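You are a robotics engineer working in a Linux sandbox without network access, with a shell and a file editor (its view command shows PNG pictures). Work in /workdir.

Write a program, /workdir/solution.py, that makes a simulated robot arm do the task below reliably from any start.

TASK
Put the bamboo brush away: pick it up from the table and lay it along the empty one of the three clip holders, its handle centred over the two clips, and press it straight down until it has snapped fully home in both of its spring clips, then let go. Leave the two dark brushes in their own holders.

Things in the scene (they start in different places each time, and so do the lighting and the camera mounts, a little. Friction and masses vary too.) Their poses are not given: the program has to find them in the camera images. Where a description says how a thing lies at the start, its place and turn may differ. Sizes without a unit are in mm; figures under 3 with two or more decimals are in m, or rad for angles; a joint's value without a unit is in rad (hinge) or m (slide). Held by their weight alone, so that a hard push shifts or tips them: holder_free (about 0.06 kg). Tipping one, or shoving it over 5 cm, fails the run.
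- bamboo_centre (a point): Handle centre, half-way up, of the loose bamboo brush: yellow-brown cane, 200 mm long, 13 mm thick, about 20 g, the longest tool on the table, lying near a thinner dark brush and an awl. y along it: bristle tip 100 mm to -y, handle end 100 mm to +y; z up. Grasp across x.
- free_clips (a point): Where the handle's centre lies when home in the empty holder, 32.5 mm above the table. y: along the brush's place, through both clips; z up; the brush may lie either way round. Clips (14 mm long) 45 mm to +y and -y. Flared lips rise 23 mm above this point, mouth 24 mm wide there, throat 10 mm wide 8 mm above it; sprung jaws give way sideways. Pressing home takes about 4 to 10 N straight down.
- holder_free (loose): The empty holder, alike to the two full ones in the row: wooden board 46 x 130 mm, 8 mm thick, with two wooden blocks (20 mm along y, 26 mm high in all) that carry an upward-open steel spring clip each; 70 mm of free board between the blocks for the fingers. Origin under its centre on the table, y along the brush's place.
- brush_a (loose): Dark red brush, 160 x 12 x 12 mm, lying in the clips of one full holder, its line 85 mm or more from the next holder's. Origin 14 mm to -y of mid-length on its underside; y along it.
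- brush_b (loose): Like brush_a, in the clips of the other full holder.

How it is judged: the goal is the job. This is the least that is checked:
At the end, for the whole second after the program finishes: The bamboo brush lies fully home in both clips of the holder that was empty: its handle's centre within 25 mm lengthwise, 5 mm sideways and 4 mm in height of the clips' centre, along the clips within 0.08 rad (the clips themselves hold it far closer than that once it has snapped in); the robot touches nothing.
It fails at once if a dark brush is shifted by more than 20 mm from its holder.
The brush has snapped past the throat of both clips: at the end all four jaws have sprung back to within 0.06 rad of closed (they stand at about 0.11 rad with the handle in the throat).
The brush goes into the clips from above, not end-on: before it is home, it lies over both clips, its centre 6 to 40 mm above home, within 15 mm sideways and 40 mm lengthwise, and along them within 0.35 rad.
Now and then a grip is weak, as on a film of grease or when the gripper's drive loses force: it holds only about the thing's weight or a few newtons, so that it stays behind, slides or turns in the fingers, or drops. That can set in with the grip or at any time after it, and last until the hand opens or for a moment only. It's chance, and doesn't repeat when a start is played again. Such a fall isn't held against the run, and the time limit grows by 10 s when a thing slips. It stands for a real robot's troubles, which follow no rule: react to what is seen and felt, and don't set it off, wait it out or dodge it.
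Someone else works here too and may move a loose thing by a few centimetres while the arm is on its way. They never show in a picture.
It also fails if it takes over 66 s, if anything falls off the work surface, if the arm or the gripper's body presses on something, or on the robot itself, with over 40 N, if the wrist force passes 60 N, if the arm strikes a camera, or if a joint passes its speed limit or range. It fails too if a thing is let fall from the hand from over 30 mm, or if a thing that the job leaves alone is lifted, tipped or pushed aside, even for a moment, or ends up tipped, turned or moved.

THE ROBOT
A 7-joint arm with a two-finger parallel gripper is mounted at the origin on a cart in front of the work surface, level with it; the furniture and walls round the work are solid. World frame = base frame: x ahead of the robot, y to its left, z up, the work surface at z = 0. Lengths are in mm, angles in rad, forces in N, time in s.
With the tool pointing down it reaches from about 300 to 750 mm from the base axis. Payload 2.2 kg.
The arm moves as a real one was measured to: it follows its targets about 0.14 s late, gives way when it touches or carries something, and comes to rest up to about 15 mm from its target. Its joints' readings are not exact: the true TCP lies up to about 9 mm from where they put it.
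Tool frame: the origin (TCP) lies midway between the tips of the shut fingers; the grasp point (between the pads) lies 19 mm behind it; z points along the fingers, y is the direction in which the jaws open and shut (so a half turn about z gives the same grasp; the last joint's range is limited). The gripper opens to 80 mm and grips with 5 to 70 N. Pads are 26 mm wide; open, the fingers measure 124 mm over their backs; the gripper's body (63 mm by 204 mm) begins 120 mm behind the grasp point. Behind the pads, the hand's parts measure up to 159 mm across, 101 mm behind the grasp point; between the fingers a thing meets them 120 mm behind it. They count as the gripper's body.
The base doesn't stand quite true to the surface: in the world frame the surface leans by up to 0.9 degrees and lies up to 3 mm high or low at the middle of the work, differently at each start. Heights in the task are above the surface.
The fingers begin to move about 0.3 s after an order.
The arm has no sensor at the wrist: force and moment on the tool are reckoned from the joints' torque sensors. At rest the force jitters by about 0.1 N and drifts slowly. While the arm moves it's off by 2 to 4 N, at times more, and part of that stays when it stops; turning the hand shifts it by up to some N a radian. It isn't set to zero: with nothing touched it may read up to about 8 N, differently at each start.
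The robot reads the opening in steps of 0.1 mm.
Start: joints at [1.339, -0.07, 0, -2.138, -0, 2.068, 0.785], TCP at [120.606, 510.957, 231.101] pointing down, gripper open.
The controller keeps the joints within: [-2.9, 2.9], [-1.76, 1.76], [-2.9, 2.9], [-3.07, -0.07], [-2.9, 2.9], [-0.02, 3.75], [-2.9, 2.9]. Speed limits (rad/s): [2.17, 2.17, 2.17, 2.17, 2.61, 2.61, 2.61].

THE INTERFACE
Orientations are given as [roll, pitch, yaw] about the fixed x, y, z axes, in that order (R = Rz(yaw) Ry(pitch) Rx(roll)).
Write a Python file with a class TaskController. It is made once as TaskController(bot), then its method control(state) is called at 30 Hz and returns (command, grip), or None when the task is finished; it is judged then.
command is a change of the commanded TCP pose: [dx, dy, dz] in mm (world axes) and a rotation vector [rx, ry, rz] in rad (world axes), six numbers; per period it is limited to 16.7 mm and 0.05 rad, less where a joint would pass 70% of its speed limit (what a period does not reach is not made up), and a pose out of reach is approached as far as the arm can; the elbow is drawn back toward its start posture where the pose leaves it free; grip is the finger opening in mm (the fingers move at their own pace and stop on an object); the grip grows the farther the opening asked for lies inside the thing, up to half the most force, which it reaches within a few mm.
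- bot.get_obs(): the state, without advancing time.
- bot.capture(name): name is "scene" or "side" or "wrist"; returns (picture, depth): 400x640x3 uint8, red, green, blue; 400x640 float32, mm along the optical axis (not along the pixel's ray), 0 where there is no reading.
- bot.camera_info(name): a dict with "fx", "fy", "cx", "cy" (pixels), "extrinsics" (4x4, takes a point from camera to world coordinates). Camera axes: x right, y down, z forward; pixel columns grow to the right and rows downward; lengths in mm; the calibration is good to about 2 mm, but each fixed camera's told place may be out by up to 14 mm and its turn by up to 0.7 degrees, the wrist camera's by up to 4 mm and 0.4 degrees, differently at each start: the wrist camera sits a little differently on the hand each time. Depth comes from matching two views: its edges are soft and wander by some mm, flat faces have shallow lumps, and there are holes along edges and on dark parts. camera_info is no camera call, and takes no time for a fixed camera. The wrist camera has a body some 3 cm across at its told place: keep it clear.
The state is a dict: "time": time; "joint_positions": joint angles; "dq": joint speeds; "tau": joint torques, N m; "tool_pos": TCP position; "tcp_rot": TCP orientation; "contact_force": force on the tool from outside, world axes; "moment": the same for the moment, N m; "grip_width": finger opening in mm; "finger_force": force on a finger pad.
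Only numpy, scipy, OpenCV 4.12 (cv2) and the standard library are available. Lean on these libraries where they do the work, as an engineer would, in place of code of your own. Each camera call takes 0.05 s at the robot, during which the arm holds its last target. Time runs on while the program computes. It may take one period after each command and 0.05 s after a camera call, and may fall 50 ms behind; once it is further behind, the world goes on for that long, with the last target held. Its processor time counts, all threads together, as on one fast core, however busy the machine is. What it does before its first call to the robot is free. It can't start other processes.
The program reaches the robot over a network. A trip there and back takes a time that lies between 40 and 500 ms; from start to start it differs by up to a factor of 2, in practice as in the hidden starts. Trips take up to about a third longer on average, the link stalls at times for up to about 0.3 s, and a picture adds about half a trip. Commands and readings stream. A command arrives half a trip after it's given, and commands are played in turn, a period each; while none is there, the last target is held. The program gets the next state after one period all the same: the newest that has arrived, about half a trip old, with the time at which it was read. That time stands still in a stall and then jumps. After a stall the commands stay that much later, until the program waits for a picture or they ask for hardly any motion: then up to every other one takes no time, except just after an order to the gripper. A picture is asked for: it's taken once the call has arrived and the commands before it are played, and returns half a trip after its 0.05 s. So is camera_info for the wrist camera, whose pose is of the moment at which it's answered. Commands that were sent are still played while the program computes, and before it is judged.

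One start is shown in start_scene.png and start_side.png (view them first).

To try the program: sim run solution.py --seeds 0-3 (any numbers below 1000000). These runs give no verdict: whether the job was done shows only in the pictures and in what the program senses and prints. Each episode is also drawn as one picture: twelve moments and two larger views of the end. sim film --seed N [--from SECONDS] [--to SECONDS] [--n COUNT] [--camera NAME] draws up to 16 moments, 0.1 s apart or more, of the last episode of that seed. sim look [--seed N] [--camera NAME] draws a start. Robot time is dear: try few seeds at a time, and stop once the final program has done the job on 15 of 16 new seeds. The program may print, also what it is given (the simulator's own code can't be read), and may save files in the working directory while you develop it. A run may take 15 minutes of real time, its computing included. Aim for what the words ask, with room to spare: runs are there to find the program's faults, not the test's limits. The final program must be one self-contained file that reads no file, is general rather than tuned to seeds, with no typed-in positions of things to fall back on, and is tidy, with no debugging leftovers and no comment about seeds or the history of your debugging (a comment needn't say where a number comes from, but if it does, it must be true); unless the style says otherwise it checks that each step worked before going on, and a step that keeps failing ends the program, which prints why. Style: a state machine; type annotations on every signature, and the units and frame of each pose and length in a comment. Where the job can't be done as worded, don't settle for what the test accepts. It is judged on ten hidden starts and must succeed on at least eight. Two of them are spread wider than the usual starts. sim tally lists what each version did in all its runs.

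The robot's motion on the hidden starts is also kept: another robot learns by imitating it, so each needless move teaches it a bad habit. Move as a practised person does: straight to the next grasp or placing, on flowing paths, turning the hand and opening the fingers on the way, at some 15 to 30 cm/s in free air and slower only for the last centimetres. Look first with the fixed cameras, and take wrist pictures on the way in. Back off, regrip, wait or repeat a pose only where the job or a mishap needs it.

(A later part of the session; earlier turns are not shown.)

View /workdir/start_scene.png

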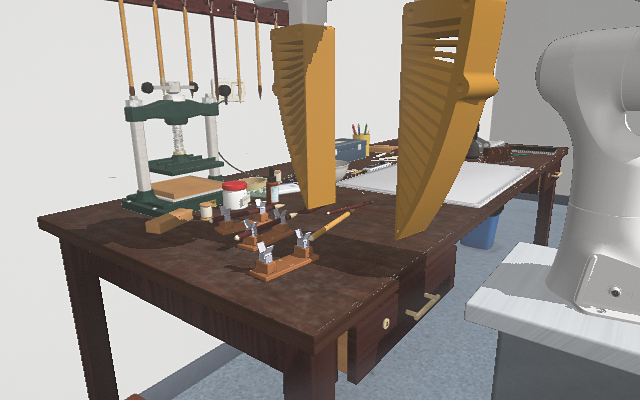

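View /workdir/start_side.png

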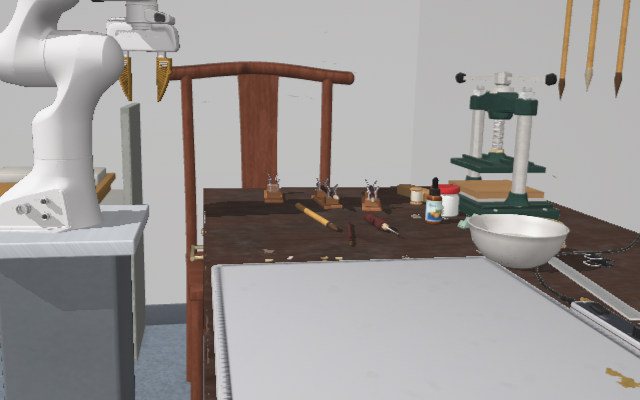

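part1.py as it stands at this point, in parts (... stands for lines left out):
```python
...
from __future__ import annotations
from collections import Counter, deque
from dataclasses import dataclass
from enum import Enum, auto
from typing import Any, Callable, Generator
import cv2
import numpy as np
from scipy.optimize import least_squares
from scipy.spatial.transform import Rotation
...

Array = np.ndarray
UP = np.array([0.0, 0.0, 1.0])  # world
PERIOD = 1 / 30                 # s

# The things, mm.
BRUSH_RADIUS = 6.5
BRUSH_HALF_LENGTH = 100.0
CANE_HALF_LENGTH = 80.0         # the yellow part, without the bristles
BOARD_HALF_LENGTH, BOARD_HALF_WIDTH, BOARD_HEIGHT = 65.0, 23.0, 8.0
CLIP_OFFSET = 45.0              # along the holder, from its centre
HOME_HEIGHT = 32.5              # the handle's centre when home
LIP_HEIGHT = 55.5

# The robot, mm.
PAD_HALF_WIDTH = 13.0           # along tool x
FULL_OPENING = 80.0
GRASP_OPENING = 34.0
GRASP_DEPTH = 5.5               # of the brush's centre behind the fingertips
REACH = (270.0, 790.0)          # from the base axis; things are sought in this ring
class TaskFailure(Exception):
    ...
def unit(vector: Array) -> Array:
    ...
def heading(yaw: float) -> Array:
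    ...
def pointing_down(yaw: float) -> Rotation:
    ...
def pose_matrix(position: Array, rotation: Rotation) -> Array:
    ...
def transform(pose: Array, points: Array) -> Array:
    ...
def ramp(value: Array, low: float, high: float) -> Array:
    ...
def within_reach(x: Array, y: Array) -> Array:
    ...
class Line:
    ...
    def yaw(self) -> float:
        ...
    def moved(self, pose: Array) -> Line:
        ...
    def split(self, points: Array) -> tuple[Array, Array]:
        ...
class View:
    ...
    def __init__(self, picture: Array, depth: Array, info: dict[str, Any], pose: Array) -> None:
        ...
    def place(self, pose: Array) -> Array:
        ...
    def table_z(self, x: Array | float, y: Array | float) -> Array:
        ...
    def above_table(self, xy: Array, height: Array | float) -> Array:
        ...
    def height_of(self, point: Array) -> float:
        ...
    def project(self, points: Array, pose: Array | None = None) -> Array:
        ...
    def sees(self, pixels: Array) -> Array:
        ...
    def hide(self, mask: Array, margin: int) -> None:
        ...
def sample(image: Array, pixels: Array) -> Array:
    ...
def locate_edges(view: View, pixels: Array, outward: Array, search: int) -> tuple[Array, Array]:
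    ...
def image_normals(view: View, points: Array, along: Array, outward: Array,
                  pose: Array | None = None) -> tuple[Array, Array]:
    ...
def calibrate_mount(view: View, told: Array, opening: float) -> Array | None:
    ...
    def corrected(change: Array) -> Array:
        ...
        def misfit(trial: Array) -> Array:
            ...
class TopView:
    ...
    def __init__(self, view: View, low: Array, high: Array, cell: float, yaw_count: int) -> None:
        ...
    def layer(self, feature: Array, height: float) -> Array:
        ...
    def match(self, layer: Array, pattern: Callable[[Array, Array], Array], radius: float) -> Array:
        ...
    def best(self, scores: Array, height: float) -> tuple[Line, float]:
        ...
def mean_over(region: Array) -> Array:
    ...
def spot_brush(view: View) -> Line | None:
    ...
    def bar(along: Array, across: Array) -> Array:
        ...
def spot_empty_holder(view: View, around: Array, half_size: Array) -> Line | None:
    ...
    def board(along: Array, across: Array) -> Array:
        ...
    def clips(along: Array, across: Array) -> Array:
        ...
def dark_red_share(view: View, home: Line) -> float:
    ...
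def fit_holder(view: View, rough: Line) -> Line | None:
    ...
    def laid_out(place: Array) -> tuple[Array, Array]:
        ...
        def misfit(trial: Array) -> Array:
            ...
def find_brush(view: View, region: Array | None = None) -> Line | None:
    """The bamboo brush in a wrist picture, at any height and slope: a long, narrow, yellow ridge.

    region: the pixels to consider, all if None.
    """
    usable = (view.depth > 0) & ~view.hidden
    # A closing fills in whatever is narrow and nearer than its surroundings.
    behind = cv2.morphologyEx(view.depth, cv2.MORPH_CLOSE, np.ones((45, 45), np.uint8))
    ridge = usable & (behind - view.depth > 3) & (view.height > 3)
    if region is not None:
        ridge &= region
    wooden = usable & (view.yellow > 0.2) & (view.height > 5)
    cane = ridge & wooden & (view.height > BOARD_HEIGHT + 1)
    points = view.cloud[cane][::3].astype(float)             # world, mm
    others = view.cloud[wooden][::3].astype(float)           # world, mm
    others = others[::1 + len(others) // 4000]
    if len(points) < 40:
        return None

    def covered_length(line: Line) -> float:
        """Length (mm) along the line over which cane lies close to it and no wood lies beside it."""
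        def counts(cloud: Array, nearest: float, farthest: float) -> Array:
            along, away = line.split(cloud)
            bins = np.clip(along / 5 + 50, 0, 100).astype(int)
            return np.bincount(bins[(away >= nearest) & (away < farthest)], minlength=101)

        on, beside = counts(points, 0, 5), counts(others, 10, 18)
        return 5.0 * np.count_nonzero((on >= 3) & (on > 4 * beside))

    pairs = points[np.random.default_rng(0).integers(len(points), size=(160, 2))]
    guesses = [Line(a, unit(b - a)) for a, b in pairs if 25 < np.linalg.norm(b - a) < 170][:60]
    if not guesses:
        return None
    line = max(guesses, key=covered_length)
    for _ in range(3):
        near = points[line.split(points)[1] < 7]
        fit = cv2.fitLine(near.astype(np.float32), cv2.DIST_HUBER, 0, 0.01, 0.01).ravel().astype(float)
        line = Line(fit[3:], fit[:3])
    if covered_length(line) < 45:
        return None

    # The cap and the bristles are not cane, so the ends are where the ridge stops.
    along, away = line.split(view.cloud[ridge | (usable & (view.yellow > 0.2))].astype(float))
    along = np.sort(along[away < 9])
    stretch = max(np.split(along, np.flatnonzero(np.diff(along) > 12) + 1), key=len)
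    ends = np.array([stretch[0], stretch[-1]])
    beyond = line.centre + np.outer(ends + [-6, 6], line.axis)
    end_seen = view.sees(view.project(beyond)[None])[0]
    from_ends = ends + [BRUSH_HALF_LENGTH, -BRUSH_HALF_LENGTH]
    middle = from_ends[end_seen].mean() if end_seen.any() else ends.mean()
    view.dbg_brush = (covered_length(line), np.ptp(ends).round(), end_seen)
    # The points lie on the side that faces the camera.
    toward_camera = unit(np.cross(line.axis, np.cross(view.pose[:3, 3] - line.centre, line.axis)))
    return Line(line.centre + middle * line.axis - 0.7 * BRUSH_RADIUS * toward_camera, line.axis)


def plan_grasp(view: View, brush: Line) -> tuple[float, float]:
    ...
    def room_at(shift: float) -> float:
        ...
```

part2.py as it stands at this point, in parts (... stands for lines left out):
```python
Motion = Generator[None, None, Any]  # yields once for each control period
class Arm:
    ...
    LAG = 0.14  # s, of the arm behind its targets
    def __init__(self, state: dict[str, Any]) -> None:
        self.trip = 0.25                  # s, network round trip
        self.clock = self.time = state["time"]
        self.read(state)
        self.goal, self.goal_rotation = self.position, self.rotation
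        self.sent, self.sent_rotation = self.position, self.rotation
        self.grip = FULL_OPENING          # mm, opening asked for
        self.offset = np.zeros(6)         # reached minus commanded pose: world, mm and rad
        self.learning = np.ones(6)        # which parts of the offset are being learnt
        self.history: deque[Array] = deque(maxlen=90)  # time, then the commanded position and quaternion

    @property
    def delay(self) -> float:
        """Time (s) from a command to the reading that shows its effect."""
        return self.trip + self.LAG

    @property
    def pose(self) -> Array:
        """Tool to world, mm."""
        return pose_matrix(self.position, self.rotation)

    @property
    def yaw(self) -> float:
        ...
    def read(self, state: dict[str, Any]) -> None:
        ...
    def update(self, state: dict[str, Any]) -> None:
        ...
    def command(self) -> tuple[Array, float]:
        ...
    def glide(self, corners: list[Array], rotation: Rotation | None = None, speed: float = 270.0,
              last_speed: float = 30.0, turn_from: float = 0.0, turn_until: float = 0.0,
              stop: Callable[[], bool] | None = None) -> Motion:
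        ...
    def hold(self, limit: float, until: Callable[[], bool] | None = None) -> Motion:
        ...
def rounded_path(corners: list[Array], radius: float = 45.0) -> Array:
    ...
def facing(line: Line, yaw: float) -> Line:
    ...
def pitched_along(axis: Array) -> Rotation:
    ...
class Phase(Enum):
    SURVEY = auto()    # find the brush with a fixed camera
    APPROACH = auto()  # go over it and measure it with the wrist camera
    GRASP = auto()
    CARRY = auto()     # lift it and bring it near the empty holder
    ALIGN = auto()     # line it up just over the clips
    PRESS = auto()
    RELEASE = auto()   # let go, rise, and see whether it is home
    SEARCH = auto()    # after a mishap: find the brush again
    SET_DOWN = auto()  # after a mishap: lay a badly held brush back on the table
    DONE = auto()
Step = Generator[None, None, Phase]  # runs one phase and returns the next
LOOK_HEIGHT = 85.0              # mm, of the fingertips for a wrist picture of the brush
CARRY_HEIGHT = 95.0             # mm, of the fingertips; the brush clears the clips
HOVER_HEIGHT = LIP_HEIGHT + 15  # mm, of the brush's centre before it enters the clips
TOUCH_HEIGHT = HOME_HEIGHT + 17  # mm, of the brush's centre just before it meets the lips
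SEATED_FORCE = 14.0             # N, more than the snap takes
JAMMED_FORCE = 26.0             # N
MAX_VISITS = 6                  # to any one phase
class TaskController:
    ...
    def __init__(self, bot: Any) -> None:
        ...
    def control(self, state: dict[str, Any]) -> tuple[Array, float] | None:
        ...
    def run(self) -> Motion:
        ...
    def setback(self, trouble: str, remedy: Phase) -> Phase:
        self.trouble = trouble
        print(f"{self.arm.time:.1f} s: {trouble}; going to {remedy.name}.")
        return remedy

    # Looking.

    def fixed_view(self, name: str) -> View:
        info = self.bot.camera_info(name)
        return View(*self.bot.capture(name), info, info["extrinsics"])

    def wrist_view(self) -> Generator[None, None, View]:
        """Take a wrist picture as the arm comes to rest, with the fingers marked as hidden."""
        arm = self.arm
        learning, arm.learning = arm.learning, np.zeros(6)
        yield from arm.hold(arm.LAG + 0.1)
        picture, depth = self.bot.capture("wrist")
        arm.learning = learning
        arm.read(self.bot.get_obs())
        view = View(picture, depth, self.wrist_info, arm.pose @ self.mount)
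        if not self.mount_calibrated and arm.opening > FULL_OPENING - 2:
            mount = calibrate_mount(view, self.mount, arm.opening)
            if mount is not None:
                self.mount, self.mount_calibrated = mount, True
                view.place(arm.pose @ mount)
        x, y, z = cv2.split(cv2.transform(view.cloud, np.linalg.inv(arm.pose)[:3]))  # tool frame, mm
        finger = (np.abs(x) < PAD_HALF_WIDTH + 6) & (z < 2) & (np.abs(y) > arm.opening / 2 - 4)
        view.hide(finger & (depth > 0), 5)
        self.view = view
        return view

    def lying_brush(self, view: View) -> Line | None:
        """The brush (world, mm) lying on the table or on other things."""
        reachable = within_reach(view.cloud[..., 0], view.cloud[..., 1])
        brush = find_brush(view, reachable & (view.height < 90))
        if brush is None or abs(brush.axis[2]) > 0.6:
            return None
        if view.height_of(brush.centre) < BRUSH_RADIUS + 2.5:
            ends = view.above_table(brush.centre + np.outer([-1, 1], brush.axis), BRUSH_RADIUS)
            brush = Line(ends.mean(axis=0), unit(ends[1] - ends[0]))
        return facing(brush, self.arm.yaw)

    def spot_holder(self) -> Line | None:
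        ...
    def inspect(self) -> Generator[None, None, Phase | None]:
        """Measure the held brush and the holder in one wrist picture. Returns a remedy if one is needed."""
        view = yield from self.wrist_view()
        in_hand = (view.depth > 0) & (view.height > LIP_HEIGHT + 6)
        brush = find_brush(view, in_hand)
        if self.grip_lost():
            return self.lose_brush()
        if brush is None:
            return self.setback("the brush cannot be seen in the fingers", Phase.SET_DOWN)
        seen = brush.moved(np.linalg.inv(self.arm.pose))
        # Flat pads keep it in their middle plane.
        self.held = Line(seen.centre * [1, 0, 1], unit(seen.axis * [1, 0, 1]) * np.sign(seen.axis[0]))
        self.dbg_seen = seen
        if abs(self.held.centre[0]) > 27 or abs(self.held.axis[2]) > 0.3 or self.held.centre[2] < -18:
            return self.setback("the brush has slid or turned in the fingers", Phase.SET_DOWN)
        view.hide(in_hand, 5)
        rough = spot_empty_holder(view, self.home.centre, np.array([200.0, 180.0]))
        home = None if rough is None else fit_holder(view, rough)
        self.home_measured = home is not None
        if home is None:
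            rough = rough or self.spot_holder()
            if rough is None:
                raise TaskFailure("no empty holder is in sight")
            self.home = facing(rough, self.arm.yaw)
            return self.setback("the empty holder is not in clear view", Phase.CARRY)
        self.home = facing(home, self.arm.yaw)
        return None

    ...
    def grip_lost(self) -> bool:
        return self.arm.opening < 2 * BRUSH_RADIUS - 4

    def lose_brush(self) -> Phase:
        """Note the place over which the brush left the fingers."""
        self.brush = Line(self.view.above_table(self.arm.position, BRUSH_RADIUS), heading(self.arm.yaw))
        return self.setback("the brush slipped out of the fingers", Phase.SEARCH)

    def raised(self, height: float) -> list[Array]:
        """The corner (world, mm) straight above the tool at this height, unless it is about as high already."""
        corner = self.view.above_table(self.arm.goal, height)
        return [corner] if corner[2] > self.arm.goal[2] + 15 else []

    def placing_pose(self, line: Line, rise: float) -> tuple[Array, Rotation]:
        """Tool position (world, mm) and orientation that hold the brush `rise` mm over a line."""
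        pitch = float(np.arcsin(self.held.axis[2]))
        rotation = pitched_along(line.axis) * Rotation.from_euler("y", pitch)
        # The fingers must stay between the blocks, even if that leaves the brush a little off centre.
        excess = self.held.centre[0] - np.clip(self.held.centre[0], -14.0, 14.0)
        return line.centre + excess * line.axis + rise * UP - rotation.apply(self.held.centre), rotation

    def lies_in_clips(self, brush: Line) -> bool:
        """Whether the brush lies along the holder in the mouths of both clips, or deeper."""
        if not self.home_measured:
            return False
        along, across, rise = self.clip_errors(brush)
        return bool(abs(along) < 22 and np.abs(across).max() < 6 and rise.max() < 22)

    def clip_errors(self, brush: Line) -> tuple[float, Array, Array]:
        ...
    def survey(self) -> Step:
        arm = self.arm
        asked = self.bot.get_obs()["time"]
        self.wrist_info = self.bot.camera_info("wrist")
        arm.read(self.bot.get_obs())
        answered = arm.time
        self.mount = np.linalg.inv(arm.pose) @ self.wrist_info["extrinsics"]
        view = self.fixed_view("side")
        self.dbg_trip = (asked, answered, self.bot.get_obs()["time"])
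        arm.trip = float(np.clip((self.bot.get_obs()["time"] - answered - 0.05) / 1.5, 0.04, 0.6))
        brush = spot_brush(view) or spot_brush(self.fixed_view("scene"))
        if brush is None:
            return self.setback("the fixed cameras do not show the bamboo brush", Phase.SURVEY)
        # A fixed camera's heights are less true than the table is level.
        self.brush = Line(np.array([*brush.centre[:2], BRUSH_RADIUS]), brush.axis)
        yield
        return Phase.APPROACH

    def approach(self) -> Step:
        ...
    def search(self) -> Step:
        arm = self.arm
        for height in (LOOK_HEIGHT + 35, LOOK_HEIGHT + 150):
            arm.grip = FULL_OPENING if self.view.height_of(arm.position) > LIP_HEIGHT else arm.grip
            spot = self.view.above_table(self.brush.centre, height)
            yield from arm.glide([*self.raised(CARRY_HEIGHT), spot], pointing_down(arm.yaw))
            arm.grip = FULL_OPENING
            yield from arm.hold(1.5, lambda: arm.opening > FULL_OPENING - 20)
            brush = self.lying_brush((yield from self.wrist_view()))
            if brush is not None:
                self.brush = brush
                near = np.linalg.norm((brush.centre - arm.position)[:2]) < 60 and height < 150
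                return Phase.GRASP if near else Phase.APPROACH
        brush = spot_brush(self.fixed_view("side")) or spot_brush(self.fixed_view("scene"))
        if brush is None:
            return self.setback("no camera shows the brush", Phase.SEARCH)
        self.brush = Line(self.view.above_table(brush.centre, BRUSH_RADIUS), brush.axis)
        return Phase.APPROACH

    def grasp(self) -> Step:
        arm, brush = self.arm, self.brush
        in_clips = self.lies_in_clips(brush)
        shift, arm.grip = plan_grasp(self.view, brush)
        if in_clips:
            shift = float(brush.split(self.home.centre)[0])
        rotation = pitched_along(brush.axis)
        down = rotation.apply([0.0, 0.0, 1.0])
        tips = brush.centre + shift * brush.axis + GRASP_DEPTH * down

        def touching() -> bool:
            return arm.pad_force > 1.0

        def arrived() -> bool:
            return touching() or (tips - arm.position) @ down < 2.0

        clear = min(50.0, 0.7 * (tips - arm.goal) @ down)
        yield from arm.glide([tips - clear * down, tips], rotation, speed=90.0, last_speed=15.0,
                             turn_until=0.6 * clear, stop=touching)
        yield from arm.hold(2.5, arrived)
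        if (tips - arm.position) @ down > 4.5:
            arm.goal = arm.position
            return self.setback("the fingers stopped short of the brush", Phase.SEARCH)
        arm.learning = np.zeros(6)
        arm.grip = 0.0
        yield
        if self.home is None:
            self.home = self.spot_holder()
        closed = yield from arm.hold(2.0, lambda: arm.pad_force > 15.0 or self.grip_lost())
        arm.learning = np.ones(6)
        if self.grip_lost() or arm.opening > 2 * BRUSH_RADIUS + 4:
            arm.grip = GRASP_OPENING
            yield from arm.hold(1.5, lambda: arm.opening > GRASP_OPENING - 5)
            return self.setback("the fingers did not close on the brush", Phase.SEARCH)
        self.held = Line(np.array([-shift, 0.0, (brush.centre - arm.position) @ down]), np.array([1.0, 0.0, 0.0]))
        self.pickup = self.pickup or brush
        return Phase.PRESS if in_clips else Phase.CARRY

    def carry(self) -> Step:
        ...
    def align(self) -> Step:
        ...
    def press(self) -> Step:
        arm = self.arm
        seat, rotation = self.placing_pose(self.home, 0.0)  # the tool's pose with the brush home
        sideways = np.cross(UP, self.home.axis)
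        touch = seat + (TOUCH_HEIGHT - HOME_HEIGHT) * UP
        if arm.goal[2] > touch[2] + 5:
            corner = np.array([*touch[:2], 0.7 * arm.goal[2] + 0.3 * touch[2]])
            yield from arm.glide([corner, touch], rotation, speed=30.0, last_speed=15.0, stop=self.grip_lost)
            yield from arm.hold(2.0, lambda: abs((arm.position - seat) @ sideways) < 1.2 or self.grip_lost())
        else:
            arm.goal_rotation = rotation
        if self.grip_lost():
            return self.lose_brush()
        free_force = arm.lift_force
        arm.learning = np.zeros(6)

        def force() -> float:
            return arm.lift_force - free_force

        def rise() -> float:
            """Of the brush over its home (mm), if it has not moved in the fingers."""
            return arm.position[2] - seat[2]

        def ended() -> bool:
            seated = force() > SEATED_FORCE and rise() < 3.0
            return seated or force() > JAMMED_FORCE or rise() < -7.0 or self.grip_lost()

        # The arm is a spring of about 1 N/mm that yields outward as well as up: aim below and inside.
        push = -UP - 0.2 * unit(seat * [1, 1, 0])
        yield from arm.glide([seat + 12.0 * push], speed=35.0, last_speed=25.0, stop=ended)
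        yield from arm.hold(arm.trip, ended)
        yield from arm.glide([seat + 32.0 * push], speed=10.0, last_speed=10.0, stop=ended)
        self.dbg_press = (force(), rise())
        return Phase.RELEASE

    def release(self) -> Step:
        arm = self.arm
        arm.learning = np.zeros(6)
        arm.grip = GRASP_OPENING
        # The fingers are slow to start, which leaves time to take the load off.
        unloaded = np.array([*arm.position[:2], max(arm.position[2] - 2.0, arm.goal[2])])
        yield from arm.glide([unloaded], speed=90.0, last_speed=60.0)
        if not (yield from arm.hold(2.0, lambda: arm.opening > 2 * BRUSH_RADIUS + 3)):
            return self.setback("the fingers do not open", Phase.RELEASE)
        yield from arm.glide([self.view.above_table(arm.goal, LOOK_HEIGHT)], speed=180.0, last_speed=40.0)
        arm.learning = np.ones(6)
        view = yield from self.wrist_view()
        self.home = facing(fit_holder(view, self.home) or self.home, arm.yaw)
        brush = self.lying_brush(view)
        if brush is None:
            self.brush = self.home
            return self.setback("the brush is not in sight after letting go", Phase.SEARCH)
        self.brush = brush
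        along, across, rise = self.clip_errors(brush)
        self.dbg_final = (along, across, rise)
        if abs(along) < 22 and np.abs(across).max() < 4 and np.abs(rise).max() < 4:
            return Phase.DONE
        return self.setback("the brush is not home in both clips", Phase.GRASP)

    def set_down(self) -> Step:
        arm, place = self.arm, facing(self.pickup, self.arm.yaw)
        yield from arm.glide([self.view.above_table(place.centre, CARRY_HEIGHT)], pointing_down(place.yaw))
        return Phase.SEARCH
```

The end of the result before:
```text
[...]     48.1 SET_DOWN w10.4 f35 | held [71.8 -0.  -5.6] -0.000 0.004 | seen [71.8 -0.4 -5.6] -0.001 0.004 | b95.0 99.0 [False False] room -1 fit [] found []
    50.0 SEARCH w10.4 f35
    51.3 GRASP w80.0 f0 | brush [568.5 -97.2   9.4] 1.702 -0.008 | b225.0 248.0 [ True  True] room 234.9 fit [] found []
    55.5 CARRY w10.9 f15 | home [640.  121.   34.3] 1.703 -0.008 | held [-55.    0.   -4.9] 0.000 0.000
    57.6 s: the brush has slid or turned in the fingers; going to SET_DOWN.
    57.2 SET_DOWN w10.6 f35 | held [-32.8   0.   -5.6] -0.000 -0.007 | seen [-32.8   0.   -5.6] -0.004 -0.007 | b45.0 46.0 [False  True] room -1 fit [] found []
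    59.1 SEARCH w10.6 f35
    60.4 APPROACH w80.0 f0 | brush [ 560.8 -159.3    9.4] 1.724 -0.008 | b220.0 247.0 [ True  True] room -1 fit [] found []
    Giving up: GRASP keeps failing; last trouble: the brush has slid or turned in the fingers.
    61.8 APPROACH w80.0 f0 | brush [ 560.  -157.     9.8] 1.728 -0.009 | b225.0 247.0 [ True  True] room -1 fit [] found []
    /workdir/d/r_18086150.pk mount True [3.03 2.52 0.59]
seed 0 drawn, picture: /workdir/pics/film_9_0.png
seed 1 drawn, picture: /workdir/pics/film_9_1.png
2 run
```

```bash
cd /workdir; cat > show.py <<'E'
import pickle,sys,numpy as np,cv2
ims=[]
for f in sys.argv[1:]:
    n,*k=f.split(':');o=pickle.load(open('d/r_%s.pk'%n,'rb'))
    w=[p for p in o['pics']]
    for i in (map(int,k[0].split(',')) if k else range(len(w))):
        im=w[i][1][0].copy();cv2.putText(im,'%s %d %s %.1f'%(n,i,w[i][4],w[i][2]['time']),(5,15),0,.5,(0,255,0));ims.append(im)
while len(ims)%3: ims.append(ims[0]*0)
cv2.imwrite('a.png',np.vstack([np.hstack(ims[i:i+3]) for i in range(0,len(ims),3)])[...,::-1])
E
python3 show.py 18088458:1,2,3 18086150:1,3,4
```

View /workdir/a.png

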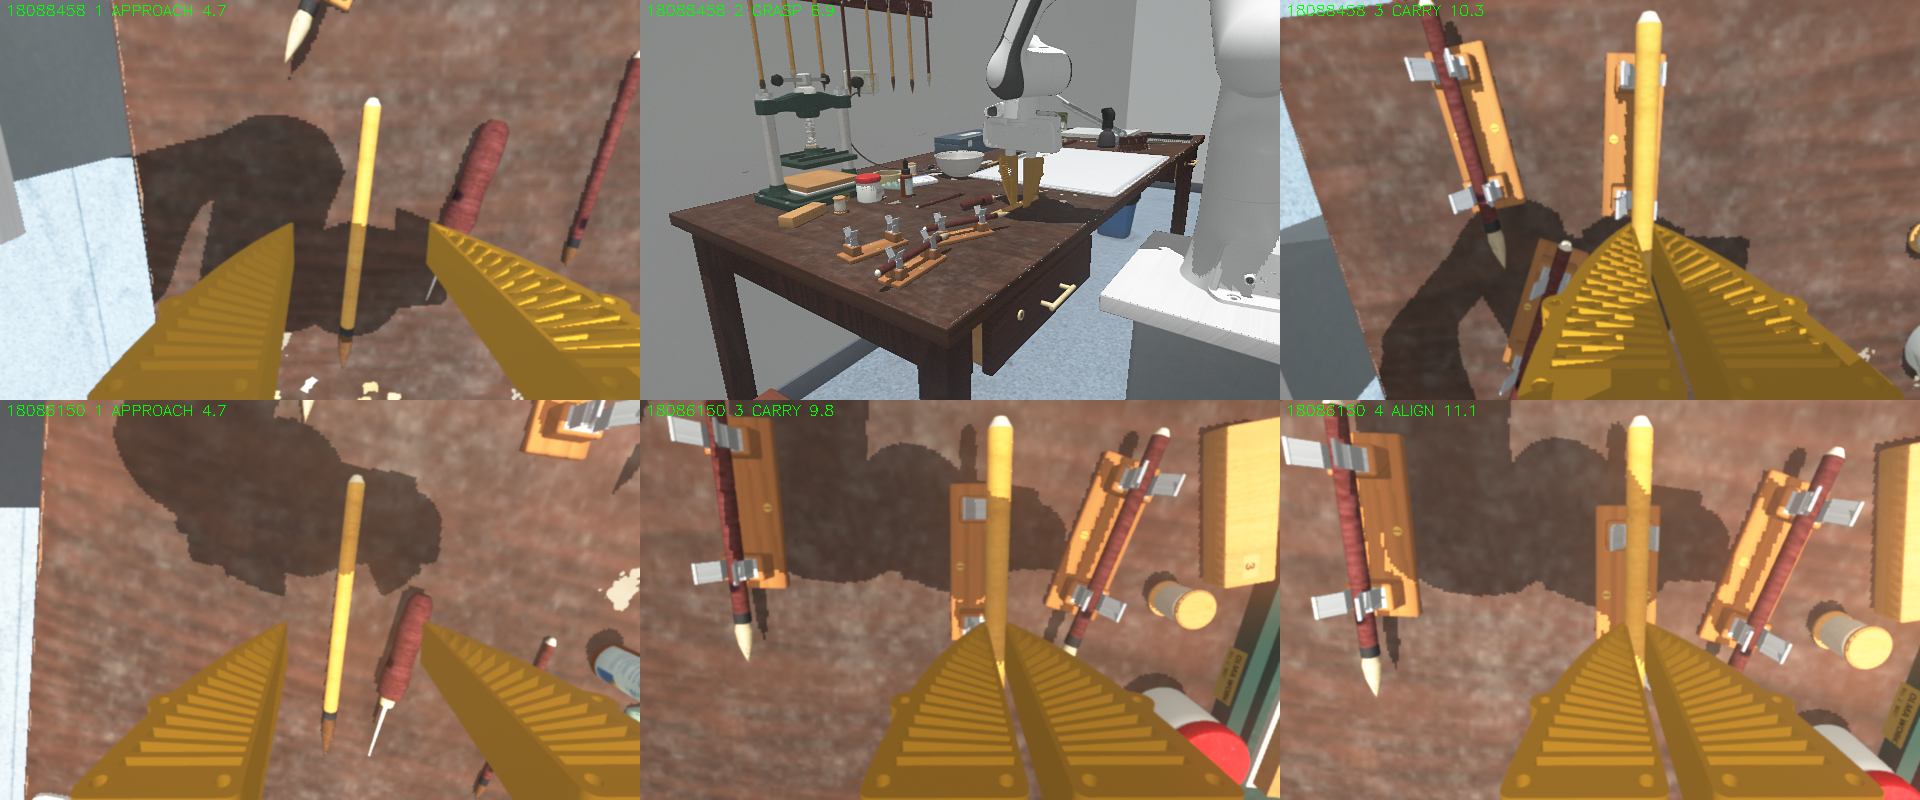

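```bash
cd /workdir; cat part1.py part2.py > cur.py; cat > lib.py <<'E'
import pickle,numpy as np,cv2
from cur import *
np.set_printoptions(precision=2,suppress=True,linewidth=220)
def load(n): return pickle.load(open('d/r_%s.pk'%n,'rb'))
def wview(o,i):
    n,(im,d),st,_,ph=o['pics'][i];T=pose_matrix(st['tool_pos'],Rotation.from_euler('xyz',st['tcp_rot']))
    v=View(im,d,o['info'],T@o['mount'])
    x,y,z=cv2.split(cv2.transform(v.cloud,np.linalg.inv(T)[:3]))
    v.hide((abs(x)<19)&(z<2)&(abs(y)>st['grip_width']/2-4)&(d>0),5);v.T=T
    return v
def dump(n,a,b,k=3):
    for i,(st,g,q,off,grip,ph) in enumerate(load(n)['log']):
        if a<=st['time']<=b and i%k==0:
            r=(Rotation.from_euler('xyz',st['tcp_rot'])*Rotation.from_quat(q).inv()).as_rotvec()*1000
            print('%.2f'%st['time'],ph[:5],g.round(1),(st['tool_pos']-g).round(1),r.round(),'off',off[:3].round(1),'F',st['contact_force'].round(1),'%.0f %.1f %.1f'%(grip,st['grip_width'],st['finger_force']))
E
cat > t2.py <<'E'
from lib import *
for n in (18088458,18086150):
    o=load(n);v=wview(o,1);b=find_brush(v);b=facing(b,1.57);print(b,v.height_of(b.centre))
    s=np.arange(-130,131.,3);px=v.project(b.centre+s[:,None]*b.axis)[None]
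    for a,y,h,c in zip(s,sample(v.yellow,px)[0],sample(v.height,px)[0],sample(v.picture,px)[0]):
        if a<-70 or a>105: print(int(a),'%.2f %.1f'%(y,h),c,end=' | ')
    print()
dump(18086150,3.6,11.2)
E
python3 t2.py
```

```text
Line(centre=array([ 460.94, -162.39,   10.52]), axis=array([0.08, 1.  , 0.01])) 7.448789801709413
-130 0.02 0.6 [132 103  88] | -127 -0.00 21.7 [135 105  92] | -124 -0.00 0.6 [137 109  96] | -121 0.05 2.8 [129 101  84] | -118 0.20 4.6 [148 107  76] | -115 0.23 6.6 [156 111  76] | -112 0.26 8.5 [160 113  76] | -109 0.26 10.0 [156 111  74] | -106 0.25 10.9 [158 112  75] | -103 0.26 12.0 [164 116  77] | -100 0.26 12.3 [159 112  75] | -97 0.27 12.5 [160 113  75] | -94 0.26 12.3 [156 110  73] | -91 0.21 28.4 [86 63 44] | -88 0.17 12.4 [83 62 45] | -85 -0.11 12.8 [51 50 49] | -82 -0.17 12.8 [47 46 48] | -79 0.20 12.7 [97 80 55] | -76 0.52 12.3 [179 138  70] | -73 0.53 13.1 [181 139  71] | 107 0.45 13.0 [255 252 140] | 110 0.36 12.5 [255 254 153] | 113 0.39 12.3 [255 253 149] | 116 0.37 12.3 [255 254 153] | 119 -0.13 12.1 [255 255 255] | 122 -0.13 7.3 [255 255 254] | 125 -0.01 0.0 [128 104  92] | 128 0.01 -0.5 [132 103  89] | 
Line(centre=array([ 529.52, -112.09,    9.69]), axis=array([-0.16,  0.99,  0.  ])) 7.246323192891685
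-130 0.00 -0.0 [139 106  88] | -127 -0.01 0.7 [143 106  89] | -124 -0.00 0.9 [140 104  87] | -121 0.03 3.2 [153 117  95] | -118 0.25 6.1 [167 113  73] | -115 0.26 8.1 [176 119  75] | -112 0.28 9.6 [180 122  76] | -109 0.27 10.4 [177 120  76] | -106 0.27 10.8 [175 118  74] | -103 0.27 11.3 [182 123  78] | -100 0.27 12.1 [176 118  74] | -97 0.27 12.6 [176 117  74] | -94 0.27 12.2 [176 118  75] | -91 0.27 11.7 [177 119  76] | -88 0.24 12.3 [179 122  80] | -85 -0.10 13.1 [108  96  88] | -82 -0.13 13.1 [97 90 85] | -79 0.15 12.9 [165 134  94] | -76 0.46 12.8 [255 251 132] | -73 0.45 11.9 [255 252 134] | 107 0.53 12.5 [219 160  78] | 110 0.51 12.3 [221 165  82] | 113 0.51 12.5 [221 166  82] | 116 0.48 14.0 [221 168  86] | 119 -0.02 12.1 [228 218 185] | 122 -0.01 7.1 [209 194 164] | 125 -0.01 -0.1 [95 72 60] | 128 -0.01 0.8 [112  85  71] | 
3.60 APPRO [513.6 -65.1  91.5] [-62.4  78.   24.6] [ 30.  -8. -26.] off [ 1.2  0.9 -2.1] F [ 2.4 -0.2 -0.9] 80 80.0 0.0
3.70 APPRO [520.1 -74.6  89.2] [-54.   66.5  22.3] [ 31. -10. -16.] off [ 1.1  0.8 -2. ] F [ 1.6  1.2 -2.4] 80 80.0 0.0
3.80 APPRO [524.8 -81.5  87.5] [-44.2  52.1  19.3] [ 28. -10.  -9.] off [ 1.1  0.8 -2. ] F [ 2.   2.5 -1.4] 80 80.0 0.0
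3.90 APPRO [528.3 -86.5  86.3] [-35.   37.   15.8] [20. -9. -6.] off [ 1.   0.7 -1.9] F [1.8 0.1 0.2] 80 80.0 0.0
4.00 APPRO [530.8 -90.2  85.4] [-27.3  25.2  12.2] [11. -8. -4.] off [ 0.8  0.5 -1.7] F [ 1.8  1.2 -1.9] 80 80.0 0.0
4.10 APPRO [532. -92.  85.] [-20.9  16.5   8.6] [ 3. -7. -3.] off [ 0.3  0.1 -1.4] F [ 2.5  1.3 -2. ] 80 80.0 0.0
4.20 APPRO [532. -92.  85.] [-15.2   9.7   5.5] [-3. -5. -2.] off [ 0.3  0.1 -1.4] F [ 1.6 -0.6 -0.8] 80 80.0 0.0
4.30 APPRO [532. -92.  85.] [-11.1   5.    3.3] [-6. -5. -1.] off [ 0.3  0.1 -1.4] F [ 1.1  1.8 -0.1] 80 80.0 0.0
4.92 GRASP [531.7 -94.1  81.6] [-4.2  3.8  3.7] [-3. -5.  0.] off [-0.8  0.6 -1.2] F [1.  0.5 0.1] 34 80.0 0.0
5.03 GRASP [531.2 -98.8  74.3] [-3.6  8.5 11. ] [-3. -5. 12.] off [-2.   1.1 -1. ] F [1.4 0.3 0.1] 34 80.0 0.0
5.12 GRASP [ 530.6 -103.5   66.7] [-3.  13.3 18.7] [-2. -5. 32.] off [-2.7  1.5 -0.8] F [1.4 0.5 0.5] 34 80.0 0.0
5.22 GRASP [ 530.1 -107.2   58.5] [-2.6 17.  26.5] [-1. -4. 54.] off [-3.2  1.8 -0.8] F [1.8 1.6 1. ] 34 80.0 0.0
5.33 GRASP [ 529.8 -109.8   49.9] [-3.1 17.8 33.1] [ 1. -1. 72.] off [-3.8  1.8 -1. ] F [1.8 2.7 1. ] 34 80.0 0.0
5.42 GRASP [ 529.6 -111.3   41. ] [-4.  14.8 37.1] [ 2.  3. 77.] off [-4.8  1.6 -1. ] F [1.3 0.5 0.5] 34 78.4 0.0
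5.53 GRASP [ 529.5 -111.9   32.1] [-4.4  9.6 38.8] [ 2.  5. 66.] off [-5.6  1.3 -0.8] F [2.4 1.5 0.5] 34 70.0 0.0
5.62 GRASP [ 529.5 -112.    23.3] [-4.6  4.6 38.8] [ 1.  6. 50.] off [-6.3  1.1 -0.7] F [-0.   0.2  0.3] 34 60.2 0.0
5.72 GRASP [ 529.5 -112.1   16.6] [-4.4  1.3 36.3] [-0.  7. 38.] off [-6.8  0.9 -0.6] F [1.9 0.5 0.7] 34 50.2 0.0
5.83 GRASP [ 529.5 -112.1   11.7] [-3.8 -0.1 31.9] [-1.  7. 30.] off [-7.2  0.7 -0.6] F [ 1.7  0.2 -0.8] 34 40.2 0.0
5.92 GRASP [ 529.5 -112.1    8.1] [-3.  -0.2 26.3] [-2.  7. 25.] off [-7.5  0.8 -0.6] F [0.5 2.2 0.1] 34 34.7 0.0
6.03 GRASP [ 529.5 -112.1    5.5] [-2.4  0.2 20.1] [-3.  8. 24.] off [-7.7  0.9 -0.7] F [ 2.8 -0.3 -0.5] 34 34.1 0.0
6.12 GRASP [ 529.5 -112.1    3.6] [-1.8  0.5 14.6] [-4.  9. 24.] off [-7.9  1.  -0.7] F [ 1.1  1.  -1. ] 34 34.0 0.0
6.22 GRASP [ 529.5 -112.1    3.4] [-1.2  0.5  9.1] [-4. 10. 24.] off [-8.1  1.1 -0.7] F [ 0.5  1.2 -0.5] 34 34.0 0.0
6.33 GRASP [ 529.5 -112.1    3.4] [-0.6  0.3  5.4] [-3.  9. 24.] off [-8.1  1.1 -0.8] F [ 0.2  1.7 -0.8] 34 34.0 0.0
6.42 GRASP [ 529.5 -112.1    3.4] [-0.1 -0.   3. ] [-2.  8. 21.] off [-8.   1.  -0.7] F [ 0.7  1.5 -0.3] 34 34.0 0.0
6.53 GRASP [ 529.5 -112.1    3.4] [ 0.4 -0.1  1.7] [ 0.  6. 17.] off [-7.8  0.9 -0.6] F [ 2.8 -0.  -0.3] 0 34.0 0.0
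7.12 GRASP [ 529.5 -112.1    3.4] [2.2 1.7 0.3] [11. -1. -0.] off [-7.8  0.9 -0.6] F [3.1 0.5 0.1] 0 30.0 0.0
7.22 GRASP [ 529.5 -112.1    3.4] [2.2 1.8 0.3] [11. -1. -1.] off [-7.8  0.9 -0.6] F [2.9 0.4 0. ] 0 20.7 0.0
7.33 CARRY [ 529.5 -112.1    4.1] [ 2.2  1.9 -0.4] [11. -1. -1.] off [-7.8  0.9 -0.6] F [2.5 0.4 0.3] 0 10.9 16.4
7.42 CARRY [ 529.5 -112.1   10.1] [ 2.4  2.  -6.4] [12. -2. -1.] off [-7.   1.6 -0.5] F [ 1.6 -0.2  1.3] 0 10.6 35.0
7.53 CARRY [ 529.5 -112.1   22.1] [  2.8   2.2 -18.4] [13. -3. -3.] off [-6.4  2.1 -0.4] F [0.5 0.1 1.9] 0 10.6 35.0
7.62 CARRY [ 529.5 -112.1   40.1] [  3.2   2.3 -36.4] [15. -4. -4.] off [-5.8  2.5 -0.4] F [1.4 0.5 0.9] 0 10.6 35.0
7.72 CARRY [ 530.  -111.4   63.4] [  3.2   1.1 -59.5] [12. -3. -4.] off [-5.3  2.7 -0.3] F [2.3 0.3 0.4] 0 10.6 35.0
7.83 CARRY [ 534.7 -103.2   85. ] [ -0.2  -8.7 -79.6] [ 6. -4. -3.] off [-4.6  2.4 -0.4] F [ 1.1  0.4 -0.8] 0 10.6 35.0
7.92 CARRY [545.2 -85.1  95.9] [ -9.3 -28.  -84.2] [-1. -3.  0.] off [-3.7  2.  -0.5] F [ 0.6 -0.8 -2.6] 0 10.6 35.0
8.03 CARRY [557.3 -64.4  97.1] [-19.9 -48.7 -70.9] [-3.  1.  5.] off [-3.2  1.9 -0.5] F [ 1.4 -0.3 -2.7] 0 10.6 35.0
8.12 CARRY [569.3 -43.7  96.9] [-29.6 -67.3 -48.5] [-2.  2.  8.] off [-2.9  1.9 -0.5] F [ 2.3 -0.4 -1.9] 0 10.6 35.0
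8.22 CARRY [581.4 -23.   96.8] [-36.9 -79.6 -24. ] [ 3. -3. 10.] off [-2.7  2.  -0.6] F [ 1.5  0.1 -0.4] 0 10.6 35.0
8.32 CARRY [593.5  -2.2  96.6] [-41.3 -84.2  -5.8] [  9. -12.  11.] off [-2.4  2.1 -0.7] F [ 2.1 -0.5  1.4] 0 10.6 35.0
8.43 CARRY [605.5  18.5  96.5] [-44.7 -84.    2.2] [ 13. -17.  12.] off [-2.3  2.1 -0.8] F [-0.  -1.7 -0.8] 0 10.6 35.0
8.53 CARRY [617.6  39.2  96.3] [-48.6 -81.4   4.6] [ 15. -18.  13.] off [-2.3  2.1 -0.7] F [ 1.6  0.7 -1.2] 0 10.6 35.0
8.62 CARRY [627.3  55.9  96.2] [-49.4 -75.5   4.6] [ 16. -17.  13.] off [-2.4  2.1 -0.7] F [0.6 1.2 1.3] 0 10.6 35.0
8.72 CARRY [634.4  68.1  96.1] [-46.1 -66.5   3.7] [ 16. -16.  10.] off [-2.5  2.2 -0.6] F [ 1.3  0.4 -2.3] 0 10.6 35.0
8.82 CARRY [639.5  77.   96.1] [-39.9 -55.1   2.9] [ 16. -14.   7.] off [-2.6  2.2 -0.6] F [-0.5 -1.5 -0.5] 0 10.6 35.0
8.93 CARRY [643.3  83.5  96. ] [-32.3 -42.3   2.1] [ 16. -12.   4.] off [-2.7  2.3 -0.5] F [ 2.8  0.3 -1.3] 0 10.6 35.0
9.03 CARRY [646.   88.2  96. ] [-25.  -30.5   1.2] [ 16. -11.   2.] off [-2.8  2.4 -0.5] F [ 1.5 -1.7 -1.6] 0 10.6 35.0
9.12 CARRY [648.   91.6  95.9] [-19.  -21.6   0.1] [ 16. -10.   1.] off [-3.   2.5 -0.5] F [ 0.6 -0.7  0.4] 0 10.6 35.0
9.22 CARRY [648.4  92.3  95.9] [-13.2 -13.9  -0.9] [16. -9.  0.] off [-3.3  2.7 -0.6] F [ 2.   1.4 -0.7] 0 10.6 35.0
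9.32 CARRY [648.4  92.3  95.9] [-8.6 -8.5 -1.4] [15. -8. -1.] off [-3.3  2.7 -0.6] F [ 1.   1.5 -0.1] 0 10.6 35.0
9.43 ALIGN [648.1  92.8  95.7] [-5.  -5.6 -1.4] [14. -7. -1.] off [-3.3  2.7 -0.6] F [ 1.1 -1.1 -1.9] 0 10.6 35.0
9.91 ALIGN [645.8  98.1  94. ] [ 1.8 -8.1  0.3] [11. -6. -2.] off [-3.5  1.8 -1.1] F [0.7 0.5 0.6] 0 10.6 35.0
10.01 ALIGN [642.6 105.4  88.3] [  5.  -15.3   6. ] [ 9. -6. -3.] off [-3.6  1.1 -1.4] F [0.8 0.3 0.4] 0 10.6 35.0
10.11 ALIGN [641.8 107.1  80.7] [  5.7 -17.1  13.6] [ 7. -6. -3.] off [-3.7  0.7 -1.6] F [0.9 0.2 0.6] 0 10.6 35.0
10.21 ALIGN [641.8 107.2  74.9] [  5.3 -16.1  19.2] [ 5. -6. -4.] off [-3.9  0.6 -1.8] F [ 2.5 -1.7 -0.9] 0 10.6 35.0
10.31 ALIGN [641.8 107.2  70.7] [  4.1 -11.3  22.4] [ 5. -4. -4.] off [-4.   0.8 -1.9] F [ 2.5 -0.  -0.3] 0 10.6 35.0
10.41 ALIGN [641.8 107.2  67.7] [ 1.7 -4.5 21.8] [ 4.  2. -3.] off [-3.8  0.8 -2.1] F [ 2.1 -0.8  0.3] 0 10.6 35.0
10.51 ALIGN [641.8 107.2  66.1] [-0.5  0.1 17.5] [ 3.  9. -1.] off [-3.9  0.8 -2. ] F [ 2.5  1.6 -0.3] 0 10.6 35.0
10.61 ALIGN [641.8 107.2  66.1] [-1.   1.2 11.1] [ 1. 11.  0.] off [-3.9  0.8 -2. ] F [ 3.8 -0.3 -2.3] 0 10.6 35.0
10.71 ALIGN [641.8 107.2  66.1] [-0.8  0.9  5.6] [-0. 12.  0.] off [-3.9  0.8 -2. ] F [ 2.  -0.5 -1. ] 0 10.6 35.0
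11.19 SET_D [640.  103.6  66.6] [ 2.1  4.  -0.3] [-3. 11.  1.] off [-3.8  1.1 -2. ] F [ 3.2  0.7 -0.9] 0 10.6 35.0
```

```bash
cd /workdir; cat > ed.py <<'E'
def sub(f,a,b):
    s=open(f).read();assert s.count(a)==1,(a,s.count(a));open(f,'w').write(s.replace(a,b))
def between(f,a,b,new):
    s=open(f).read();i=s.index(a);j=s.index(b,i) if b else len(s);open(f,'w').write(s[:i]+new+s[j:])
E
python3 - <<'E'
from ed import *
f='part1.py'
sub(f,'''BRUSH_HALF_LENGTH = 100.0
CANE_HALF_LENGTH = 80.0         # the yellow part, without the bristles
''','''CANE_HALF_LENGTH = 100.0        # the yellow handle; ferrule and bristles come on top
''')
sub(f,"bar, 108)","bar, 128)")
between(f,"    # The cap and the bristles are not cane","    beyond = line.centre",'''    # The dark ferrule parts the short tuft of bristles from the cane.
    along, away = line.split(view.cloud[cane].astype(float))
    along = np.sort(along[(away < 7) & (np.abs(along) < 1.7 * CANE_HALF_LENGTH)])
    stretches = [part for part in np.split(along, np.flatnonzero(np.diff(along) > 5) + 1) if np.ptp(part) > 38]
    if not stretches:
        return None
    ends = np.array([stretches[0][0], stretches[-1][-1]])
''')
sub(f,"ends + [BRUSH_HALF_LENGTH, -BRUSH_HALF_LENGTH]","ends + [CANE_HALF_LENGTH, -CANE_HALF_LENGTH]")
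sub(f,"0.7 * BRUSH_RADIUS","0.82 * BRUSH_RADIUS")
f='part2.py'
sub(f,'''        self.trip = 0.25                  # s, network round trip
''','''        self.trips: list[float] = []      # s, network round trips measured so far
''')
sub(f,'''    @property
    def delay(self) -> float:
        """Time (s) from a command to the reading that shows its effect."""
        return self.trip + self.LAG
''','''    @property
    def delay(self) -> float:
        """Time (s) from a command to the reading that shows its effect."""
        return min(self.trips, default=0.25) * 1.05 + self.LAG
''')
sub(f,'''    def fixed_view(self, name: str) -> View:
        info = self.bot.camera_info(name)
        return View(*self.bot.capture(name), info, info["extrinsics"])
''','''    def capture(self, name: str) -> tuple[Array, Array]:
        """Take a picture and refresh the arm's readings. It lasts one and a half trips and 0.05 s."""
        asked = self.bot.get_obs()["time"]
        picture, depth = self.bot.capture(name)
        self.arm.read(self.bot.get_obs())
        self.arm.trips.append(float(np.clip((self.arm.time - asked - 0.05) / 1.5, 0.04, 0.6)))
        return picture, depth

    def fixed_view(self, name: str) -> View:
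        info = self.bot.camera_info(name)
        return View(*self.capture(name), info, info["extrinsics"])
''')
sub(f,"min(self.trips, default=0.25) * 1.05 + self.LAG","float(np.median(self.trips or [0.25])) + self.LAG")
sub(f,'''self.bot.capture("wrist")
        arm.learning = learning
        arm.read(self.bot.get_obs())
''','''self.capture("wrist")
        arm.learning = learning
''')
between(f,"        asked = self.bot.get_obs()[\"time\"]\n        self.wrist_info","        if brush is None",'''        self.wrist_info = self.bot.camera_info("wrist")
        self.mount = np.linalg.inv(arm.pose) @ self.wrist_info["extrinsics"]
        brush = spot_brush(self.fixed_view("side")) or spot_brush(self.fixed_view("scene"))
''')
sub(f,"arm.hold(arm.trip, ended)","arm.hold(arm.delay, ended)")
sub(f,'''        if abs(self.held.centre[0]) > 27 or abs(self.held.axis[2]) > 0.3 or self.held.centre[2] < -18:
''','''        shift, slope = self.held.centre[0], self.held.axis[2]
        behind_tips = shift * slope - self.held.centre[2]
        if abs(shift) > 27 or abs(slope) > 0.3 or behind_tips > 16:
''')
between(f,"    def placing_pose","    def lies_in_clips",'''    def placing_pose(self, line: Line, rise: float, slack: float = 14.0) -> tuple[Array, Rotation]:
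        """Tool position (world, mm) and orientation that hold the brush `rise` mm over a line.

        The fingers keep within `slack` mm of the line's centre, by default between a holder's
        blocks, even if that leaves the brush a little off centre.
        """
        pitch = float(np.clip(np.arcsin(self.held.axis[2]), -0.5, 0.5))
        rotation = pitched_along(line.axis) * Rotation.from_euler("y", pitch)
        centre = rotation.apply(self.held.centre)  # from the tool, in world axes
        shift = centre @ line.axis
        return line.centre + rise * UP - centre + (shift - np.clip(shift, -slack, slack)) * line.axis, rotation

''')
between(f,"            arm.grip = FULL_OPENING if self.view","            yield from arm.hold(1.5, lambda: arm.opening > FULL",'''            spot = self.view.above_table(self.brush.centre, height)
            for _ in arm.glide([*self.raised(CARRY_HEIGHT), spot], pointing_down(arm.yaw), turn_from=50.0):
                if self.view.height_of(arm.goal) > LIP_HEIGHT:
                    arm.grip = FULL_OPENING
                yield
''')
between(f,"        closed = yield from arm.hold","        self.held = Line(np.array([-shift",'''        yield from arm.hold(2.0, lambda: arm.opening < 2 * BRUSH_RADIUS + 2)
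        firm = yield from arm.hold(0.3, lambda: arm.pad_force > 15.0)
        arm.learning = np.ones(6)
        if self.grip_lost() or arm.opening > 2 * BRUSH_RADIUS + 2 or not firm:
            arm.grip = opening
            yield from arm.hold(1.5, lambda: arm.opening > opening - 3)
            return self.setback("the fingers did not close firmly on the brush", Phase.SEARCH)
''')
sub(f,'''        shift, arm.grip = plan_grasp(self.view, brush)
''','''        shift, opening = plan_grasp(self.view, brush)
        arm.grip = opening
''')
between(f,"    def set_down",None,'''    def set_down(self) -> Step:
        arm, place = self.arm, facing(self.pickup, self.arm.yaw)
        position, rotation = self.placing_pose(place, 0.0, slack=np.inf)
        # High enough for a drooping end to pass over the holders.
        height = CARRY_HEIGHT + 40
        above = self.view.above_table(position, height)
        if not (yield from arm.glide([*self.raised(height), above, above - 20 * UP], rotation,
                                     turn_from=30.0, last_speed=50.0, stop=self.grip_lost)):
            return self.lose_brush()
        free_force = arm.lift_force

        def landed() -> bool:
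            return arm.lift_force - free_force > 9.0 or self.view.height_of(arm.position) < 3.0

        # Lowering the fingertips to the table also levels a brush that hangs aslant.
        arm.learning = np.array([1.0, 1.0, 0.0, 1.0, 1.0, 1.0])
        yield from arm.glide([self.view.above_table(position, -3.0)], speed=60.0, last_speed=15.0,
                             stop=lambda: landed() or self.grip_lost())
        yield from arm.hold(arm.delay, landed)
        yield from self.let_go()
        arm.learning = np.ones(6)
        self.brush = place
        return Phase.SEARCH
''')
between(f,"        arm.learning = np.zeros(6)\n        arm.grip = GRASP_OPENING\n        # The fingers are slow","        yield from arm.glide([self.view.above_table(arm.goal, LOOK_HEIGHT)]","        yield from self.let_go()\n")
sub(f,'''    def raised(self''','''    def let_go(self) -> Motion:
        """Open the fingers; they are slow to start, which leaves time to take the load off the arm."""
        arm = self.arm
        arm.learning = np.zeros(6)
        arm.grip = GRASP_OPENING
        unloaded = np.array([*arm.position[:2], max(arm.position[2] - 2.0, arm.goal[2])])
        yield from arm.glide([unloaded], speed=90.0, last_speed=60.0)
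        if not (yield from arm.hold(3.0, lambda: arm.opening > 2 * BRUSH_RADIUS + 3)):
            raise TaskFailure("the fingers do not open")

    def raised(self''')
E
cat > b.sh <<'E'
cat part1.py part2.py > cur.py; cat cur.py dev.py $1 > try.py
E
sh b.sh; sim run try.py --seeds 0-1
```

```text
seed 0: ran (28.37 s, 0.59 s of it while the program computed)
  peaks (forces smoothed over 0.04 s; joint_speed as a share of its limit): {'wrist_N': 1.69, 'joint_speed': 0.45}
  printed:
    0.0 SURVEY w80.5 f0 | brush [ 460.  -120.     6.5] 1.440 0.000
    0.6 APPROACH w80.5 f0
    4.2 GRASP w80.0 f0 | brush [ 462.5 -141.8    9.7] 1.495 0.005 | b225.0 193.0 [ True  True] room 56.5 fit [] found []
    7.1 CARRY w10.7 f35 | home [540.  232.   35.8] 1.440 0.000 | held [-0.   0.  -6.1] 0.000 0.000
    9.6 ALIGN w10.7 f35 | home [556.7 231.8  39.8] 1.423 0.009 | held [-2.7 -0.  -6.8] 0.000 -0.003 | seen [-2.7 -0.5 -6.8] 0.002 -0.003 | b75.0 75.0 [False  True] room -1 fit [42.   51.    0.17] found [(0.95, 0.67), (0.0, 0.55)]
    11.6 s: the holder is not under the brush; going to ALIGN.
    14.7 s: the holder is not under the brush; going to ALIGN.
    17.8 s: the holder is not under the brush; going to ALIGN.
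    20.8 s: the holder is not under the brush; going to ALIGN.
    23.8 s: the holder is not under the brush; going to ALIGN.
    26.8 s: the holder is not under the brush; going to ALIGN.
    Giving up: ALIGN keeps failing; last trouble: the holder is not under the brush.
    26.4 ALIGN w10.7 f35 | home [557.2 230.5  41. ] 1.424 0.012 | held [-2.5  0.  -7. ] -0.000 0.001 | seen [-2.5  0.5 -7. ] -0.008 0.001 | b80.0 76.0 [False  True] room -1 fit [39.   51.    1.07] found [(0.0, 0.65), (0.0, 0.62), (0.0, 0.47)]
    /workdir/d/r_18282169.pk mount True [ 3.31 -2.05  0.09]
seed 1: ran (29.72 s, 0.97 s of it while the program computed)
  peaks (forces smoothed over 0.04 s; joint_speed as a share of its limit): {'wrist_N': 1.83, 'joint_speed': 0.37}
  printed:
    0.0 SURVEY w80.5 f0 | brush [528.  -76.    6.5] 1.702 0.000
    0.5 APPROACH w80.5 f0
    4.1 GRASP w80.0 f0 | brush [526.4 -91.2   8.9] 1.740 -0.002 | b220.0 192.0 [ True  True] room 36.4 fit [] found []
    6.9 CARRY w10.7 f35 | home [628.  140.   23.1] 1.702 0.000 | held [-0.   0.  -6.3] 0.000 0.000
    9.0 ALIGN w10.7 f35 | home [639.9 121.   34.2] 1.704 -0.007 | held [-5.1  0.  -6.9] -0.000 0.012 | seen [-5.1  0.3 -6.9] -0.011 0.012 | b75.0 73.0 [False  True] room -1 fit [39.   45.    0.13] found [(1.08, 0.86), (0.89, 0.69), (0.0, 0.47)]
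    11.2 s: the empty holder is not in clear view; going to CARRY.
    10.5 CARRY w10.7 f35 | home [628.  140.   22.7] 1.702 0.000 | held [-5.3  0.  -6.8] -0.000 0.011 | seen [-5.3  1.  -6.8] -0.020 0.011 | b75.0 72.0 [False  True] room -1 fit [] found [(1.14, 0.83), (0.98, 0.68)]
    12.3 ALIGN w10.7 f35 | home [639.5 121.3  34.3] 1.705 -0.006 | held [-5.2  0.  -6.8] -0.000 0.012 | seen [-5.2  1.  -6.8] -0.021 0.012 | b75.0 73.0 [False  True] room -1 fit [39.   47.    0.11] found [(1.09, 0.88), (0.88, 0.7), (0.0, 0.48)]
    14.6 s: the empty holder is not in clear view; going to CARRY.
    13.8 CARRY w10.7 f35 | home [628. 140.  23.] 1.702 0.000 | held [-5.4  0.  -6.8] -0.000 0.011 | seen [-5.4  0.6 -6.8] -0.013 0.011 | b75.0 72.0 [False  True] room -1 fit [] found [(1.11, 0.81), (0.94, 0.68)]
    15.7 ALIGN w10.7 f35 | home [639.5 121.4  34.4] 1.705 -0.006 | held [-5.3 -0.  -6.8] -0.000 0.011 | seen [-5.3 -0.  -6.8] -0.008 0.011 | b75.0 73.0 [False  True] room -1 fit [37.  44.   0.1] found [(1.09, 0.88), (0.89, 0.71), (0.0, 0.45)]
    18.0 s: the empty holder is not in clear view; going to CARRY.
    17.1 CARRY w10.7 f35 | home [628.  140.   22.9] 1.702 0.000 | held [-5.3  0.  -6.8] -0.000 0.012 | seen [-5.3  1.3 -6.8] -0.023 0.012 | b75.0 73.0 [False  True] room -1 fit [] found [(1.12, 0.81), (0.96, 0.68)]
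    19.1 ALIGN w10.7 f35 | home [639.5 121.4  34.4] 1.705 -0.006 | held [-5.   0.  -6.8] -0.000 0.011 | seen [-5.   1.  -6.8] -0.016 0.011 | b75.0 73.0 [False  True] room -1 fit [39.   46.    0.12] found [(1.09, 0.87), (0.88, 0.71), (0.0, 0.45)]
    21.4 s: the empty holder is not in clear view; going to CARRY.
    20.6 CARRY w10.7 f35 | home [628.  140.   22.8] 1.702 0.000 | held [-5.4 -0.  -6.2] 0.000 0.003 | seen [-5.4 -0.7 -6.2] 0.004 0.003 | b75.0 72.0 [False  True] room -1 fit [] found [(1.12, 0.81), (0.96, 0.67)]
    22.5 ALIGN w10.7 f35 | home [639.5 121.4  34.4] 1.705 -0.006 | held [-5.   0.  -6.6] -0.000 0.009 | seen [-5.   0.8 -6.6] -0.015 0.009 | b75.0 73.0 [False  True] room -1 fit [38.   45.    0.12] found [(1.09, 0.87), (0.88, 0.72), (0.0, 0.45)]
    24.8 s: the empty holder is not in clear view; going to CARRY.
    24.0 CARRY w10.7 f35 | home [628.  140.   23.4] 1.702 0.000 | held [-5.  -0.  -6.6] 0.000 0.007 | seen [-5.  -0.6 -6.6] 0.004 0.007 | b75.0 73.0 [False  True] room -1 fit [] found [(1.13, 0.82), (0.97, 0.68)]
    25.9 ALIGN w10.7 f35 | home [639.5 121.4  34.4] 1.705 -0.006 | held [-5.1  0.  -6.5] -0.000 0.007 | seen [-5.1  0.1 -6.5] -0.008 0.007 | b75.0 73.0 [False  True] room -1 fit [38.   45.    0.12] found [(1.08, 0.88), (0.88, 0.72), (0.0, 0.46)]
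    28.2 s: the empty holder is not in clear view; going to CARRY.
    Giving up: CARRY keeps failing; last trouble: the empty holder is not in clear view.
    27.4 ALIGN w10.7 f35 | home [628.  140.   23.1] 1.702 0.000 | held [-5.4 -0.  -6.4] 0.000 0.004 | seen [-5.4 -0.8 -6.4] 0.003 0.004 | b75.0 72.0 [False  True] room -1 fit [] found [(1.12, 0.82), (0.96, 0.68)]
    /workdir/d/r_18294904.pk mount True [2.8  2.5  0.57]
seed 0 drawn, picture: /workdir/pics/film_11_0.png
seed 1 drawn, picture: /workdir/pics/film_11_1.png
2 run
```

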